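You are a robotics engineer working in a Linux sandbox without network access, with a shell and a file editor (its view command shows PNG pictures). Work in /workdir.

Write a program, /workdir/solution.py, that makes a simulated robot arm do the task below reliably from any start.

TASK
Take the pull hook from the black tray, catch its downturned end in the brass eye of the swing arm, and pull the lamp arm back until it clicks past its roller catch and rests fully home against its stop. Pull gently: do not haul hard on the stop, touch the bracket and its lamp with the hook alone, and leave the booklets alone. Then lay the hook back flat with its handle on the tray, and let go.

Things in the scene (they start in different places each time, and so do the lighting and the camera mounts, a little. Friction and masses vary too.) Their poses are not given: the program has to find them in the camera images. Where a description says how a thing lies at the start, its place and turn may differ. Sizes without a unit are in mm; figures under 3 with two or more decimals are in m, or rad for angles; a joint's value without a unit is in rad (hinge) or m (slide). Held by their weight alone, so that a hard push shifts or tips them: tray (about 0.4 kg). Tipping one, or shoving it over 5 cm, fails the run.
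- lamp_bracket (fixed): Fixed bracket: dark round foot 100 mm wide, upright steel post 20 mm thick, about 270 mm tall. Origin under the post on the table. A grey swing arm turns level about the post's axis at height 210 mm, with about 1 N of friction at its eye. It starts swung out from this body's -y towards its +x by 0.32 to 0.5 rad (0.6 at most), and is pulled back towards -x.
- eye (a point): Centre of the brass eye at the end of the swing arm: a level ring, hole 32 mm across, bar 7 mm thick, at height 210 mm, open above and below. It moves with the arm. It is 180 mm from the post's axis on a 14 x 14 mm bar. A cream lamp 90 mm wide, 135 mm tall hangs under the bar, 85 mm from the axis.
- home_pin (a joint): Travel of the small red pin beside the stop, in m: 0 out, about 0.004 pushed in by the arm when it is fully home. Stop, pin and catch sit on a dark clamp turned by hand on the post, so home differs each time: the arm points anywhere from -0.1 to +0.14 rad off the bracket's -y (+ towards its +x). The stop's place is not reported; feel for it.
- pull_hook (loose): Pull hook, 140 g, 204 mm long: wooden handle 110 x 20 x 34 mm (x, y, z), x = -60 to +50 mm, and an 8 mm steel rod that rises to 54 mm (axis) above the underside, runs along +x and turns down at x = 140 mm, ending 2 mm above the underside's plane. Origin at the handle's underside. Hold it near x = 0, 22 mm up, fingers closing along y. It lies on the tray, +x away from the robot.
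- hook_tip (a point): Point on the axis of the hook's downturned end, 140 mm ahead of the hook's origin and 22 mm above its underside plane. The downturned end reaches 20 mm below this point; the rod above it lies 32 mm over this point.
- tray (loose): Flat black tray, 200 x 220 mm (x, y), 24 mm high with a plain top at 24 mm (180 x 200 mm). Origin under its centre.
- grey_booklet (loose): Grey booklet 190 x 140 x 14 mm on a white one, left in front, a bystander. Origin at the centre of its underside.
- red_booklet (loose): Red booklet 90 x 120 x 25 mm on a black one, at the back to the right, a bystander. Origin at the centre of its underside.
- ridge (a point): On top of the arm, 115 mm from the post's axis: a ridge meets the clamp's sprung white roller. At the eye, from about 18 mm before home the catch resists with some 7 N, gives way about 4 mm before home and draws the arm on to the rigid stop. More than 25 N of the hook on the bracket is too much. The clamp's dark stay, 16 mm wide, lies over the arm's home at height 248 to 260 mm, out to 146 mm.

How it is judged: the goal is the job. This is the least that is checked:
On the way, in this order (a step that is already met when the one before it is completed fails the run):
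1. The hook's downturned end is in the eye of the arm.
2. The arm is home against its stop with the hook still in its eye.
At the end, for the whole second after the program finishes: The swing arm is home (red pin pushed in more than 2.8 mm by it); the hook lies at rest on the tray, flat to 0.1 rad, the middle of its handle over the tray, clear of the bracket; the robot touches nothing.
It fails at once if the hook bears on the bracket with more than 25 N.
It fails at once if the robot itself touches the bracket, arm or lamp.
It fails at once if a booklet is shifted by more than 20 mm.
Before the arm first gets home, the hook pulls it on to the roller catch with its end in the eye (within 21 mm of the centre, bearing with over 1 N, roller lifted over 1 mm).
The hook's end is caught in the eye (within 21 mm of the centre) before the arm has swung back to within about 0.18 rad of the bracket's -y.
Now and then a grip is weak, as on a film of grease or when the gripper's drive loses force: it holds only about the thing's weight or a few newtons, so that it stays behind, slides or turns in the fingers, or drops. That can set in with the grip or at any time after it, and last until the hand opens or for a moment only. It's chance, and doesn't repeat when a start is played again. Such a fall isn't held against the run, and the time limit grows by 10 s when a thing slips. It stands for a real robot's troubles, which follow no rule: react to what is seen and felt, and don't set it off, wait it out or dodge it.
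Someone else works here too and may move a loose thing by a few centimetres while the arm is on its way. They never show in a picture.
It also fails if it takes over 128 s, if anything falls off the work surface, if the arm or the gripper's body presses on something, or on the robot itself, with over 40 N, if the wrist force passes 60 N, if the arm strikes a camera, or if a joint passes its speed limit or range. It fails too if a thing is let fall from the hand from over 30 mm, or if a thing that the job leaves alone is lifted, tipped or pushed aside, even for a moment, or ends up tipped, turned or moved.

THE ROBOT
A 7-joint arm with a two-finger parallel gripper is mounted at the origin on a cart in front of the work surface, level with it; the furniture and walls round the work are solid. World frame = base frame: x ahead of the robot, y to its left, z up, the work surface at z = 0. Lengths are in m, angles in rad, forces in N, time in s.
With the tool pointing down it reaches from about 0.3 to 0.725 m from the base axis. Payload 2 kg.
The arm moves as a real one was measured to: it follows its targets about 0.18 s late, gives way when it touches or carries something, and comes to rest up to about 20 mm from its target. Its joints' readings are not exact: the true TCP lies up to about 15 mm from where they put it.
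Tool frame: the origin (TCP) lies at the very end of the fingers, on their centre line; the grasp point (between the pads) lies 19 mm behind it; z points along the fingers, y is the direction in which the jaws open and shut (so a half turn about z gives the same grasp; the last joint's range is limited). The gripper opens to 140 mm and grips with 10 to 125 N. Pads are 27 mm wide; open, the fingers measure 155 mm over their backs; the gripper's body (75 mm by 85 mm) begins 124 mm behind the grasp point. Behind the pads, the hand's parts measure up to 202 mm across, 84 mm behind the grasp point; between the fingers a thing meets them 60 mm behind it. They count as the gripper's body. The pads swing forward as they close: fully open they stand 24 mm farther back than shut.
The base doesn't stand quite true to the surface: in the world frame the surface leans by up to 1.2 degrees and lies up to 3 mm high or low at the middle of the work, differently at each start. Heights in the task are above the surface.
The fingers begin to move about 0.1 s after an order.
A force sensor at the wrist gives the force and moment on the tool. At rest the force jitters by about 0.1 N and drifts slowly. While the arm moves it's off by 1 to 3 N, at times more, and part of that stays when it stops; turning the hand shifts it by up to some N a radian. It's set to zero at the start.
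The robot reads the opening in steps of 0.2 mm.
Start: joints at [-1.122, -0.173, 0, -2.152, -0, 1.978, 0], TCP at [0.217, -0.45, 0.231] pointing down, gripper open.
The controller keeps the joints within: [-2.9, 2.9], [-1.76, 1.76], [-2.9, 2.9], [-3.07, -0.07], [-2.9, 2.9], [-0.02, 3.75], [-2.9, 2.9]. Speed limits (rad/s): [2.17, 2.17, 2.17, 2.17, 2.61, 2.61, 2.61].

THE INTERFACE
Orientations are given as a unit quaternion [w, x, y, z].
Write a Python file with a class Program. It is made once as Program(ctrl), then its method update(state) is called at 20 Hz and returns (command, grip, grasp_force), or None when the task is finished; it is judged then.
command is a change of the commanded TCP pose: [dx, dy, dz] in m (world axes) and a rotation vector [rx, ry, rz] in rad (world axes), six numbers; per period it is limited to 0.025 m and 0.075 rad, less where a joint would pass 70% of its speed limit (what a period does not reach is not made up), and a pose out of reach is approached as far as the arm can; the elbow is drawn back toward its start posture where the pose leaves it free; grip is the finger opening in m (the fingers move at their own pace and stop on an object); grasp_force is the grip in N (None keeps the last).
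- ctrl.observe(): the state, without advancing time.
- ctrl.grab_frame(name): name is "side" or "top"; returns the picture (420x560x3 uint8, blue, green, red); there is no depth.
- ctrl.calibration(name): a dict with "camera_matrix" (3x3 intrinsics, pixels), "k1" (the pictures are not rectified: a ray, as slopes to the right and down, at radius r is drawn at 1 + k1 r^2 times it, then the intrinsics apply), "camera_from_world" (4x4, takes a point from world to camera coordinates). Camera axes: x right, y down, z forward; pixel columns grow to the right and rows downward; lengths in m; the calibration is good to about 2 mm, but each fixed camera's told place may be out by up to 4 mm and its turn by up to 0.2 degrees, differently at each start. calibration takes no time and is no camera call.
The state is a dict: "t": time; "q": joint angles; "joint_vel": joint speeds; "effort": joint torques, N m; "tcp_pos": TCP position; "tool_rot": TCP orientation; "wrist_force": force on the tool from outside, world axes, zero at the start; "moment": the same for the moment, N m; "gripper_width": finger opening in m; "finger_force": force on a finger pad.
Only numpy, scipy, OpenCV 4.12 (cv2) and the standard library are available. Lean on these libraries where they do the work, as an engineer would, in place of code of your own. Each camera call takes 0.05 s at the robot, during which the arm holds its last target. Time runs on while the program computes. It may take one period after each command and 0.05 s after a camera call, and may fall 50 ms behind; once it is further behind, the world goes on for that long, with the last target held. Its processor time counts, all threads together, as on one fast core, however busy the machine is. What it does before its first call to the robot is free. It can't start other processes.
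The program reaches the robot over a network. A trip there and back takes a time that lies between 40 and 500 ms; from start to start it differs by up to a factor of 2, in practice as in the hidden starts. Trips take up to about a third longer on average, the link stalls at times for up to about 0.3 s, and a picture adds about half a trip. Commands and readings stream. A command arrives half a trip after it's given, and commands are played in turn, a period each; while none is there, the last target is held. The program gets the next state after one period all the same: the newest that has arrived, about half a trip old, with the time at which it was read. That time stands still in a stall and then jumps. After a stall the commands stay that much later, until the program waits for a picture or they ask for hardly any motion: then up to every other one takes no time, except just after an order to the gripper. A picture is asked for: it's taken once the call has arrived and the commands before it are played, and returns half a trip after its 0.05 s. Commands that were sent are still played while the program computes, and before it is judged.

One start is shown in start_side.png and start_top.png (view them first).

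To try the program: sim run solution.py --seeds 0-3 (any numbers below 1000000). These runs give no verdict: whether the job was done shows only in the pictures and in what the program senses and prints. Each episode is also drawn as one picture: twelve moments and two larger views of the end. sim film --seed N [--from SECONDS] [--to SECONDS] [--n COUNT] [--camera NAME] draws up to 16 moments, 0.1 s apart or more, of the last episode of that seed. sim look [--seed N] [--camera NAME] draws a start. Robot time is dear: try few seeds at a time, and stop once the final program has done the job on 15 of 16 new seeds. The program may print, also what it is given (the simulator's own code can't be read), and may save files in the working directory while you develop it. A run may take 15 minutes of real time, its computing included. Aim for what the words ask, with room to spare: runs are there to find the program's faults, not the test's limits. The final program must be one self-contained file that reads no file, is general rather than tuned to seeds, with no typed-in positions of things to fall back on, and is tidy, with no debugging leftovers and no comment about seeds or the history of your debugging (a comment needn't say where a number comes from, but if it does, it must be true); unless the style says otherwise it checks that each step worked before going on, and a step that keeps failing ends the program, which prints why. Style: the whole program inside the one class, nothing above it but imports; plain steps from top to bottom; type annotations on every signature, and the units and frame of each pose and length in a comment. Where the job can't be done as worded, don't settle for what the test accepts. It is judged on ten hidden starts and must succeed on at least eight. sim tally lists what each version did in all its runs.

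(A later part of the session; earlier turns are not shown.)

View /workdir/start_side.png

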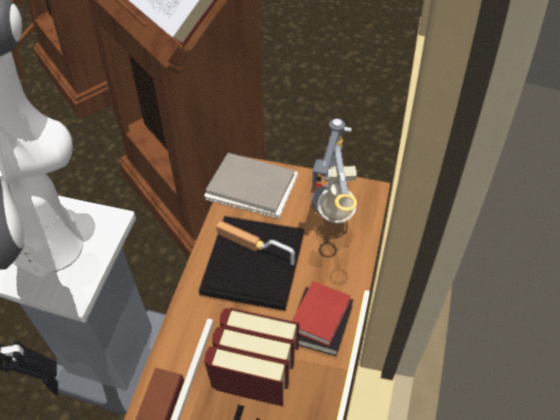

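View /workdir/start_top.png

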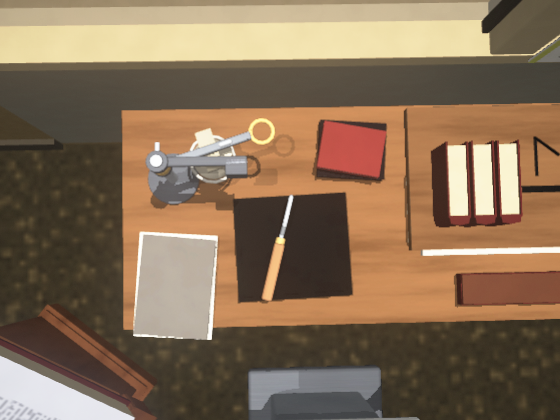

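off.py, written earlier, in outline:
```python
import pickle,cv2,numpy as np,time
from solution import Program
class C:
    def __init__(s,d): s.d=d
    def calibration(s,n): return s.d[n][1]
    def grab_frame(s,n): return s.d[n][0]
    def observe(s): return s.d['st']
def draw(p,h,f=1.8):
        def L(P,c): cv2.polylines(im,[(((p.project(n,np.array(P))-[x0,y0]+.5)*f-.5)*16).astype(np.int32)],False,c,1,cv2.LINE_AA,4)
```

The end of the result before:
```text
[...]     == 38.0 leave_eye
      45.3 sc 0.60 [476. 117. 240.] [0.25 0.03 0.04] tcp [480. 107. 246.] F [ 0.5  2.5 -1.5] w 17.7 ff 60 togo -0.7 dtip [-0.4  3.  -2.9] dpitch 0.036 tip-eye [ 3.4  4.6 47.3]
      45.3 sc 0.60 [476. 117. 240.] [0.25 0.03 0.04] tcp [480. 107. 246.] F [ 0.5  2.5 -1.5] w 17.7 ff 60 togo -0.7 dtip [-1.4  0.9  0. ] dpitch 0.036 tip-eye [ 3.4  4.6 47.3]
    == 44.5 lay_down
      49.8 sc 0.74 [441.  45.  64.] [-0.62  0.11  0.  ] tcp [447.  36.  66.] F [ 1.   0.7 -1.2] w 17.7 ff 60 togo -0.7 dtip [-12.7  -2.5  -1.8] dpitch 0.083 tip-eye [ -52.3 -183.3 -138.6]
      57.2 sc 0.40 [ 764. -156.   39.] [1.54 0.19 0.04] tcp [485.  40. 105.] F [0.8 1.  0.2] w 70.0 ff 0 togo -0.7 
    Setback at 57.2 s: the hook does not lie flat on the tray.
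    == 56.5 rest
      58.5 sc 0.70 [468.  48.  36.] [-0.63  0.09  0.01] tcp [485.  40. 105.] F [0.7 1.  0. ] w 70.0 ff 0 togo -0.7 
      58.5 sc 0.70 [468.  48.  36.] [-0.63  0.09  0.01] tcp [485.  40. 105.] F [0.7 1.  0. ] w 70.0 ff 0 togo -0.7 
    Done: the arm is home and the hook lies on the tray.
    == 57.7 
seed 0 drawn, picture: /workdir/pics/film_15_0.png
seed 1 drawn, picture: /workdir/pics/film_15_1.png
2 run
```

```bash
cd /workdir; cat > lg.py <<'E'
import pickle,sys,numpy as np
np.set_printoptions(suppress=True,linewidth=200)
L=pickle.load(open(f'd/run{sys.argv[1]}.pkl.log','rb'));a,b,n=float(sys.argv[2]),float(sys.argv[3]),int(sys.argv[4])
for l in [l for l in L if a<=l['t']<=b][::n]:
    x=''
    if l['tip'] is not None:
        d=l['tip']-l['post'];x='togo %.1f r %.1f z %.1f'%((np.arctan2(d[0],-d[1])-l['home'])*180+12,np.hypot(*d[:2])*1e3,d[2]*1e3)
    print('%.2f'%l['t'],l['tag'],(l['tcp_pos']*1e3).round(1),(l['wrist_force']-(0 if l['f0'] is None else l['f0'])).round(1),l['moment'].round(2),'%.1f %.0f'%(l['gripper_width']*1e3,l['finger_force']),x)
E
cat > sh.py <<'E'
from off import *
import sys
def load(s):
    f=open(f'd/run{s}.pkl','rb');D=[]
    while 1:
        try:d=pickle.load(f)
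        except EOFError: return D
        if 'fit' in d: D[-1]['fit']=d['fit']
        else: D.append(d)
if __name__=='__main__':
    T=[]
    for a in sys.argv[1:]:
        s,t0,t1=a.split(':');D=load(s);p=Program(C(D[0]));p.look();p.find_bracket();p.find_tray()
        for d in D:
            if float(t0)<=d['st']['t']<=float(t1):
                p.ctrl.d=d;p.look()
                try:p.find_eye()
                except Exception: pass
                im=draw(p,d.get('fit'));cv2.putText(im,'%s %.1f'%(s,d['st']['t']),(5,20),0,.7,(255,255,255),2);T.append(im)
    sheet(T,2)
E
python3 lg.py 0 28 47 5; python3 lg.py 1 49 57 5; python3 sh.py 1:11:16 1:24:58
```

View /workdir/pics/z.png

View /workdir/pics/film_15_1.png

```text
28.01 pull_home [547.4  96.3 198.8] [ 0.2 -0.3 -0.1] [-0.14  0.13  0.04] 17.7 59 togo 72.4 r 181.9 z -2.5
28.26 pull_home [547.3  96.2 198.7] [ 0.   0.4 -0.2] [-0.13  0.09  0.03] 17.7 59 togo 72.3 r 182.0 z -2.6
28.42 pull_home [546.5  95.6 197.3] [-0.2  0.2  0.6] [-0.11  0.11  0.03] 17.7 59 togo 71.3 r 182.3 z -4.2
28.76 pull_home [541.8  93.4 194.1] [0.1 0.2 0. ] [-0.13  0.13  0.03] 17.7 59 togo 66.2 r 183.0 z -8.0
29.01 pull_home [539.6  92.9 195.2] [0.8 0.4 0.2] [-0.12  0.1   0.02] 17.7 59 togo 64.0 r 182.8 z -6.7
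29.26 pull_home [536.8  92.  195.2] [ 1.   0.6 -0.2] [-0.02 -0.14  0.06] 17.7 59 togo 61.0 r 182.8 z -6.1
29.51 pull_home [531.2  90.3 195.8] [ 0.8  1.1 -0.5] [-0.01 -0.12  0.06] 17.7 59 togo 55.2 r 182.9 z -5.3
29.74 pull_home [525.3  88.5 196.9] [ 1.5  0.9 -0.3] [-0.02 -0.13  0.06] 17.7 59 togo 49.2 r 183.1 z -4.0
30.01 pull_home [518.7  86.7 197.8] [ 1.3  0.6 -0.4] [-0.02 -0.11  0.05] 17.7 59 togo 42.4 r 183.4 z -2.9
30.15 pull_home [515.2  85.7 198.2] [0.8 0.3 0.1] [-0.03 -0.13  0.04] 17.7 59 togo 38.9 r 183.6 z -2.5
30.51 pull_home [506.3  83.6 199. ] [ 1.1  0.5 -0.5] [-0.04 -0.15  0.06] 17.7 59 togo 30.0 r 184.1 z -1.6
30.76 pull_home [500.1  82.3 199.4] [1.  0.8 0. ] [-0.02 -0.12  0.03] 17.7 59 togo 23.8 r 184.5 z -1.2
31.01 pull_home [495.   81.6 199.8] [ 2.5  1.  -0.6] [ 0.11 -0.52  0.06] 17.7 59 togo 18.7 r 184.6 z -0.4
31.25 pull_home [494.8  81.7 200.5] [ 3.4  0.9 -0.9] [ 0.08 -0.71  0.04] 17.7 59 togo 18.5 r 184.4 z 1.3
31.49 pull_home [494.7  81.7 200.4] [ 3.7  0.8 -0.5] [ 0.06 -0.9  -0.01] 17.7 59 togo 18.4 r 184.3 z 1.6
31.75 pull_home [494.5  81.8 200.6] [ 4.3  1.  -0.7] [ 0.02 -1.11 -0.05] 17.7 59 togo 18.0 r 184.0 z 2.2
32.01 pull_home [494.3  82.  200.7] [ 5.1  0.7 -0.8] [-0.02 -1.32 -0.07] 17.7 59 togo 17.9 r 183.7 z 2.7
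32.26 pull_home [493.9  82.1 200.7] [ 5.9  0.6 -1. ] [-0.06 -1.52 -0.13] 17.7 59 togo 17.5 r 183.5 z 2.9
32.51 pull_home [493.8  82.2 200.8] [ 6.5  0.6 -1. ] [-0.08 -1.73 -0.14] 17.7 59 togo 17.3 r 183.3 z 3.1
32.77 pull_home [493.7  82.3 200.7] [ 7.3  0.6 -1.1] [-0.02 -1.92 -0.15] 17.7 59 togo 17.2 r 183.2 z 3.1
33.01 pull_home [493.5  82.5 200.9] [ 7.2  0.2 -0.8] [-0.13 -2.09 -0.2 ] 17.7 59 togo 17.1 r 182.9 z 3.2
33.27 pull_home [493.4  82.6 200.9] [ 8.4  0.  -0.9] [-0.16 -2.35 -0.24] 17.7 59 togo 17.0 r 182.8 z 3.3
33.51 pull_home [492.9  82.8 201. ] [ 8.2  0.3 -0.5] [-0.17 -2.39 -0.26] 17.7 59 togo 16.5 r 182.4 z 3.4
33.77 pull_home [492.7  82.9 201.1] [ 9.2  0.1 -0.9] [-0.18 -2.62 -0.29] 17.7 59 togo 16.3 r 182.2 z 3.5
34.01 pull_home [492.6  83.  201.1] [ 9.7 -0.1 -0.8] [-0.22 -2.8  -0.31] 17.7 59 togo 16.2 r 182.1 z 3.4
34.26 pull_home [492.5  83.  201. ] [10.  -0.1 -0.6] [-0.23 -2.99 -0.33] 17.7 59 togo 16.1 r 182.1 z 3.4
34.51 pull_home [491.9  83.2 201. ] [10.1 -0.2 -0.3] [-0.23 -3.02 -0.35] 17.7 59 togo 15.5 r 181.7 z 3.4
34.76 pull_home [490.5  83.5 201. ] [9.2 0.2 0.3] [-0.12 -2.67 -0.26] 17.7 59 togo 14.1 r 181.2 z 3.3
35.02 pull_home [490.   83.6 201. ] [10.3 -0.2 -0.1] [-0.19 -3.14 -0.35] 17.7 59 togo 13.6 r 180.9 z 3.3
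35.25 pull_home [489.9  83.6 200.9] [10.6 -0.1  0.4] [-0.2  -3.29 -0.37] 17.7 59 togo 13.6 r 180.9 z 3.2
35.51 pull_home [489.1  83.8 200.9] [11.3  0.  -0.2] [-0.18 -3.44 -0.38] 17.7 59 togo 12.7 r 180.6 z 3.2
35.76 pull_home [488.1  83.9 200.8] [11.4  0.1  0.3] [-0.15 -3.47 -0.36] 17.7 59 togo 11.7 r 180.3 z 3.0
35.99 pull_home [487.1  84.2 200.5] [10.8  0.   0.5] [-0.14 -3.39 -0.34] 17.7 59 togo 10.7 r 179.8 z 2.6
36.27 pull_home [482.6  84.7 199.1] [ 5.8 -0.3  1.5] [-0.18 -2.   -0.22] 17.7 60 togo 6.2 r 178.8 z 0.2
36.51 pull_home [475.6  84.3 196.7] [11.6  0.7 -1.1] [ 0.09 -3.43 -0.28] 17.7 59 togo -0.8 r 178.8 z -4.3
36.76 pull_home [475.6  84.3 196.7] [11.7  0.8 -0.9] [ 0.03 -3.39 -0.31] 17.7 59 togo -0.8 r 178.8 z -4.3
36.99 pull_home [475.6  84.3 196.7] [11.5  0.8 -1.1] [ 0.03 -3.4  -0.3 ] 17.7 59 togo -0.8 r 178.8 z -4.3
37.25 pull_home [475.5  84.3 196.7] [11.8  0.7 -1.2] [ 0.01 -3.49 -0.3 ] 17.7 59 togo -0.8 r 178.8 z -4.3
37.50 pull_home/rest [475.5  84.3 196.9] [13.4  0.6 -1.7] [ 0.06 -3.89 -0.34] 17.7 59 togo -0.9 r 178.8 z -4.1
37.74 pull_home/rest [475.3  84.3 197.1] [14.5  1.  -2.3] [ 0.1  -4.29 -0.37] 17.7 59 togo -1.0 r 178.8 z -3.8
39.30 leave_eye/settle/move [475.2  84.2 197.6] [15.9  1.4 -3. ] [ 0.11 -4.64 -0.41] 17.7 59 togo 0.4 r 179.5 z -4.8
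39.55 leave_eye/settle/move/rest [475.2  84.2 197.6] [16.   1.1 -3.1] [ 0.1  -4.65 -0.4 ] 17.7 59 togo 0.4 r 179.6 z -4.8
39.80 leave_eye/settle/move/rest [475.3  84.  197.6] [14.1  1.4 -2.5] [ 0.19 -4.2  -0.3 ] 17.7 59 togo 0.5 r 179.7 z -4.8
40.04 leave_eye/settle/move/rest [475.3  83.9 197.7] [13.7  1.5 -1.7] [ 0.24 -4.09 -0.28] 17.7 59 togo 0.5 r 179.9 z -4.8
40.30 leave_eye/settle/move [475.3  83.9 197.7] [13.7  1.6 -1.8] [ 0.24 -4.06 -0.29] 17.7 59 togo 0.5 r 179.9 z -4.8
40.55 leave_eye/settle/move/rest [475.3  83.9 197.7] [13.8  1.4 -1.9] [ 0.23 -4.05 -0.29] 17.7 59 togo 0.5 r 179.9 z -4.7
40.80 leave_eye/settle/move/rest [475.9  83.7 197.2] [ 8.5  0.8 -0.1] [ 0.1  -2.58 -0.18] 17.7 59 togo 1.0 r 180.0 z -5.3
41.05 leave_eye/settle/move [476.   83.5 197. ] [7.5 0.7 0.6] [ 0.06 -2.32 -0.16] 17.7 59 togo 1.1 r 180.0 z -5.6
41.28 leave_eye/settle/move [476.   83.5 197. ] [7.4 0.7 0.5] [ 0.07 -2.31 -0.17] 17.7 59 togo 1.1 r 180.0 z -5.6
41.55 leave_eye/settle/move/rest [476.2  83.5 197.1] [5.5 0.5 0.7] [-0.04 -1.74 -0.14] 17.7 59 togo 1.3 r 180.0 z -5.5
41.80 leave_eye/settle/move/rest [476.4  83.4 195.7] [3.7 0.1 0.9] [-0.07 -1.1  -0.1 ] 17.7 59 togo 1.5 r 179.9 z -8.2
42.05 leave_eye/settle/move [476.2  83.4 194. ] [3.8 0.3 0.4] [-0.09 -1.08 -0.07] 17.7 59 togo 1.4 r 179.8 z -10.8
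42.30 leave_eye/settle/move/rest [476.2  83.4 194. ] [3.8 0.1 0.2] [-0.09 -1.09 -0.07] 17.7 59 togo 1.3 r 179.8 z -10.8
42.55 leave_eye/settle/move/rest [476.5  83.4 194.3] [ 1.9 -0.1  0.1] [-0.19 -0.47 -0.06] 17.7 59 togo 1.6 r 179.8 z -10.5
42.79 leave_eye/settle/move/rest [476.6  83.4 194.8] [ 1.1 -0.1 -0. ] [-0.15 -0.1   0.  ] 17.7 59 togo 1.8 r 179.8 z -10.6
43.05 leave_eye/settle/move [476.6  83.5 194.7] [ 1.   0.1 -0. ] [-0.15 -0.12  0.02] 17.7 59 togo 1.7 r 179.7 z -10.7
43.31 leave_eye/settle/move/rest [476.7  83.5 194.8] [ 0.6 -0.3  0.1] [-0.15  0.02  0.02] 17.7 59 togo 1.8 r 179.7 z -10.6
43.54 leave_eye/settle/move/rest [479.4  84.  197. ] [ 0.3  0.1 -0.1] [-0.13  0.08  0.03] 17.7 59 togo 4.6 r 179.3 z -7.8
43.80 leave_eye/settle/move [481.2  84.3 198. ] [-0.   0.3  0.2] [-0.14  0.1   0.04] 17.7 59 togo 6.3 r 179.0 z -6.4
44.06 leave_eye/settle/move/rest [481.1  84.3 197.7] [ 0.3  0.1 -0. ] [-0.14  0.08  0.05] 17.7 59 togo 6.2 r 179.0 z -6.8
44.31 leave_eye/settle/move/rest [481.2  84.3 197.8] [0.3 0.3 0.1] [-0.14  0.1   0.04] 17.7 59 togo 6.4 r 179.0 z -6.7
44.55 leave_eye/creep [482.   84.2 198.1] [ 0.3 -0.  -0.2] [-0.14  0.1   0.03] 17.7 59 togo 7.1 r 179.2 z -6.2
44.80 leave_eye/creep [482.1  84.2 198.1] [ 0.  0. -0.] [-0.14  0.09  0.04] 17.7 59 togo 7.3 r 179.2 z -6.3
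45.04 leave_eye/creep [485.3  84.8 201.4] [ 0.5 -0.   0.1] [-0.16  0.14  0.04] 17.7 59 togo 10.5 r 178.8 z -1.9
45.30 leave_eye/creep [491.9  85.9 209.8] [-0.1  0.3 -0.5] [-0.15  0.15  0.04] 17.7 59 togo 17.1 r 178.2 z 8.5
45.55 leave_eye/creep [494.1  86.2 218.5] [-0.1 -0.4 -0.3] [-0.15  0.14  0.04] 17.7 59 togo 19.4 r 178.1 z 17.2
45.79 leave_eye/creep [494.5  86.3 227.3] [ 0.1 -0.   0.2] [-0.16  0.14  0.04] 17.7 59 togo 19.7 r 178.1 z 25.7
46.05 leave_eye/creep/rest [493.2  86.  237.8] [ 0.5 -0.4 -0.4] [-0.13  0.15  0.05] 17.7 59 togo 18.4 r 178.2 z 36.0
46.31 leave_eye/creep/rest [491.5  85.7 248.4] [ 0.5 -0.2 -0.7] [-0.16  0.15  0.05] 17.7 59 togo 16.7 r 178.4 z 46.4
46.54 leave_eye/creep/rest [490.6  85.5 256.8] [0.1 0.5 0.2] [-0.15  0.13  0.04] 17.7 59 togo 15.8 r 178.4 z 54.9
49.01 lay_down/move/rest [446.8  36.3  65.6] [ 0.5 -1.9  0.1] [ 0.02 -0.06  0.02] 17.7 60 togo -12.1 r 362.2 z -137.2
50.11 lay_down/touch_down [447.3  36.4  65.9] [ 0.3 -1.8  0.1] [ 0.04 -0.05  0.02] 17.7 60 togo -16.9 r 367.6 z -138.8
50.36 lay_down/touch_down [448.1  36.5  65.9] [-0.1 -2.2  0.4] [ 0.02 -0.03  0.01] 17.7 60 togo -16.5 r 367.6 z -138.6
50.61 lay_down/touch_down [452.   36.9  63.4] [ 0.8 -2.1  0.7] [ 0.03 -0.03  0.02] 17.7 60 togo -14.8 r 367.2 z -140.5
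50.86 lay_down/touch_down [456.7  37.3  59.2] [ 0.2 -1.7 -0. ] [ 0.04 -0.01  0.01] 17.7 60 togo -12.6 r 366.7 z -144.3
51.11 lay_down/touch_down [460.8  37.3  55.3] [ 0.1 -1.8  0.1] [ 0.04 -0.02  0.03] 17.7 60 togo -10.7 r 366.6 z -147.8
51.35 lay_down/touch_down [464.   37.2  51.8] [ 0.1 -1.8  0.2] [ 0.03 -0.01  0.01] 17.7 60 togo -9.2 r 366.5 z -151.0
51.61 lay_down/touch_down [466.5  37.1  47.9] [ 0.3 -1.6  0. ] [ 0.03 -0.02  0.01] 17.7 60 togo -8.0 r 366.6 z -154.6
51.86 lay_down/touch_down [468.2  37.5  44.2] [ 0.1 -2.1  0.4] [ 0.05 -0.    0.02] 17.7 60 togo -7.2 r 366.0 z -158.1
52.11 lay_down/touch_down [469.3  38.3  40.5] [ 0.  -2.1 -0.2] [0.04 0.01 0.01] 17.7 60 togo -6.6 r 365.1 z -161.7
52.36 lay_down/touch_down [470.1  39.   36.8] [ 0.6 -1.6  0.1] [0.03 0.02 0.03] 17.7 60 togo -6.3 r 364.3 z -165.2
52.61 lay_down/touch_down [472.2  39.5  36.1] [-0.4 -2.2  2.9] [-0.04  0.09  0.  ] 17.7 60 togo -5.2 r 363.7 z -165.3
52.86 lay_down/touch_down/rest [473.5  39.8  36. ] [-1.  -1.8  5.6] [-0.06  0.33  0.02] 17.7 60 togo -4.6 r 363.3 z -165.0
53.11 lay_down/touch_down/rest [473.8  39.8  36. ] [-0.  -1.8  1.8] [0.01 0.07 0.  ] 17.7 60 togo -4.5 r 363.3 z -164.9
53.36 lay_down/let_go/work_fingers [473.8  39.8  36. ] [-0.2 -1.9  1.6] [0.01 0.07 0.  ] 17.7 60 togo -4.5 r 363.3 z -164.9
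53.61 lay_down/let_go/work_fingers [473.8  39.8  36. ] [-0.3 -1.5  2. ] [0.01 0.09 0.01] 17.7 60 togo -4.5 r 363.3 z -164.9
53.85 lay_down/let_go/work_fingers [473.8  39.8  35.8] [ 0.2 -1.7  1.4] [0.02 0.01 0.  ] 29.3 0 togo -4.5 r 363.3 z -165.2
54.11 lay_down/let_go/work_fingers [474.   39.7  35.9] [ 0.  -1.9  1.6] [0.03 0.   0.01] 44.9 0 togo -4.4 r 363.3 z -165.0
54.36 lay_down/let_go/work_fingers/rest [474.   39.8  35.9] [ 0.2 -1.9  1.6] [0.04 0.02 0.02] 60.4 0 togo -4.4 r 363.3 z -165.0
54.61 lay_down/let_go/work_fingers/rest [474.   39.8  35.9] [-0.2 -1.9  1.6] [0.03 0.02 0.02] 70.0 0 togo -4.4 r 363.3 z -165.0
54.86 lay_down/let_go/move [474.   39.7  35.9] [ 0.  -1.8  1.7] [0.04 0.03 0.02] 70.0 0 
55.11 lay_down/let_go/move [474.   39.7  35.9] [ 0.  -1.8  1.4] [0.04 0.   0.02] 70.0 0 
55.36 lay_down/let_go/move [477.5  40.1  38.2] [ 0.1 -1.9  1.7] [0.02 0.05 0.01] 70.0 0 
55.61 lay_down/let_go/move [483.9  40.6  50.6] [-0.3 -1.7  1.3] [0.01 0.03 0.03] 70.0 0 
55.86 lay_down/let_go/move [485.6  40.2  77. ] [ 0.3 -2.   1.9] [0.05 0.02 0.02] 70.0 0 
56.11 lay_down/let_go/move/rest [485.6  39.9  99. ] [ 0.6 -2.1  1.9] [0.04 0.05 0.01] 70.0 0 
56.36 lay_down/let_go/move/rest [485.3  39.7 105.3] [ 0.2 -1.6  1.7] [0.05 0.03 0.02] 70.0 0
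```

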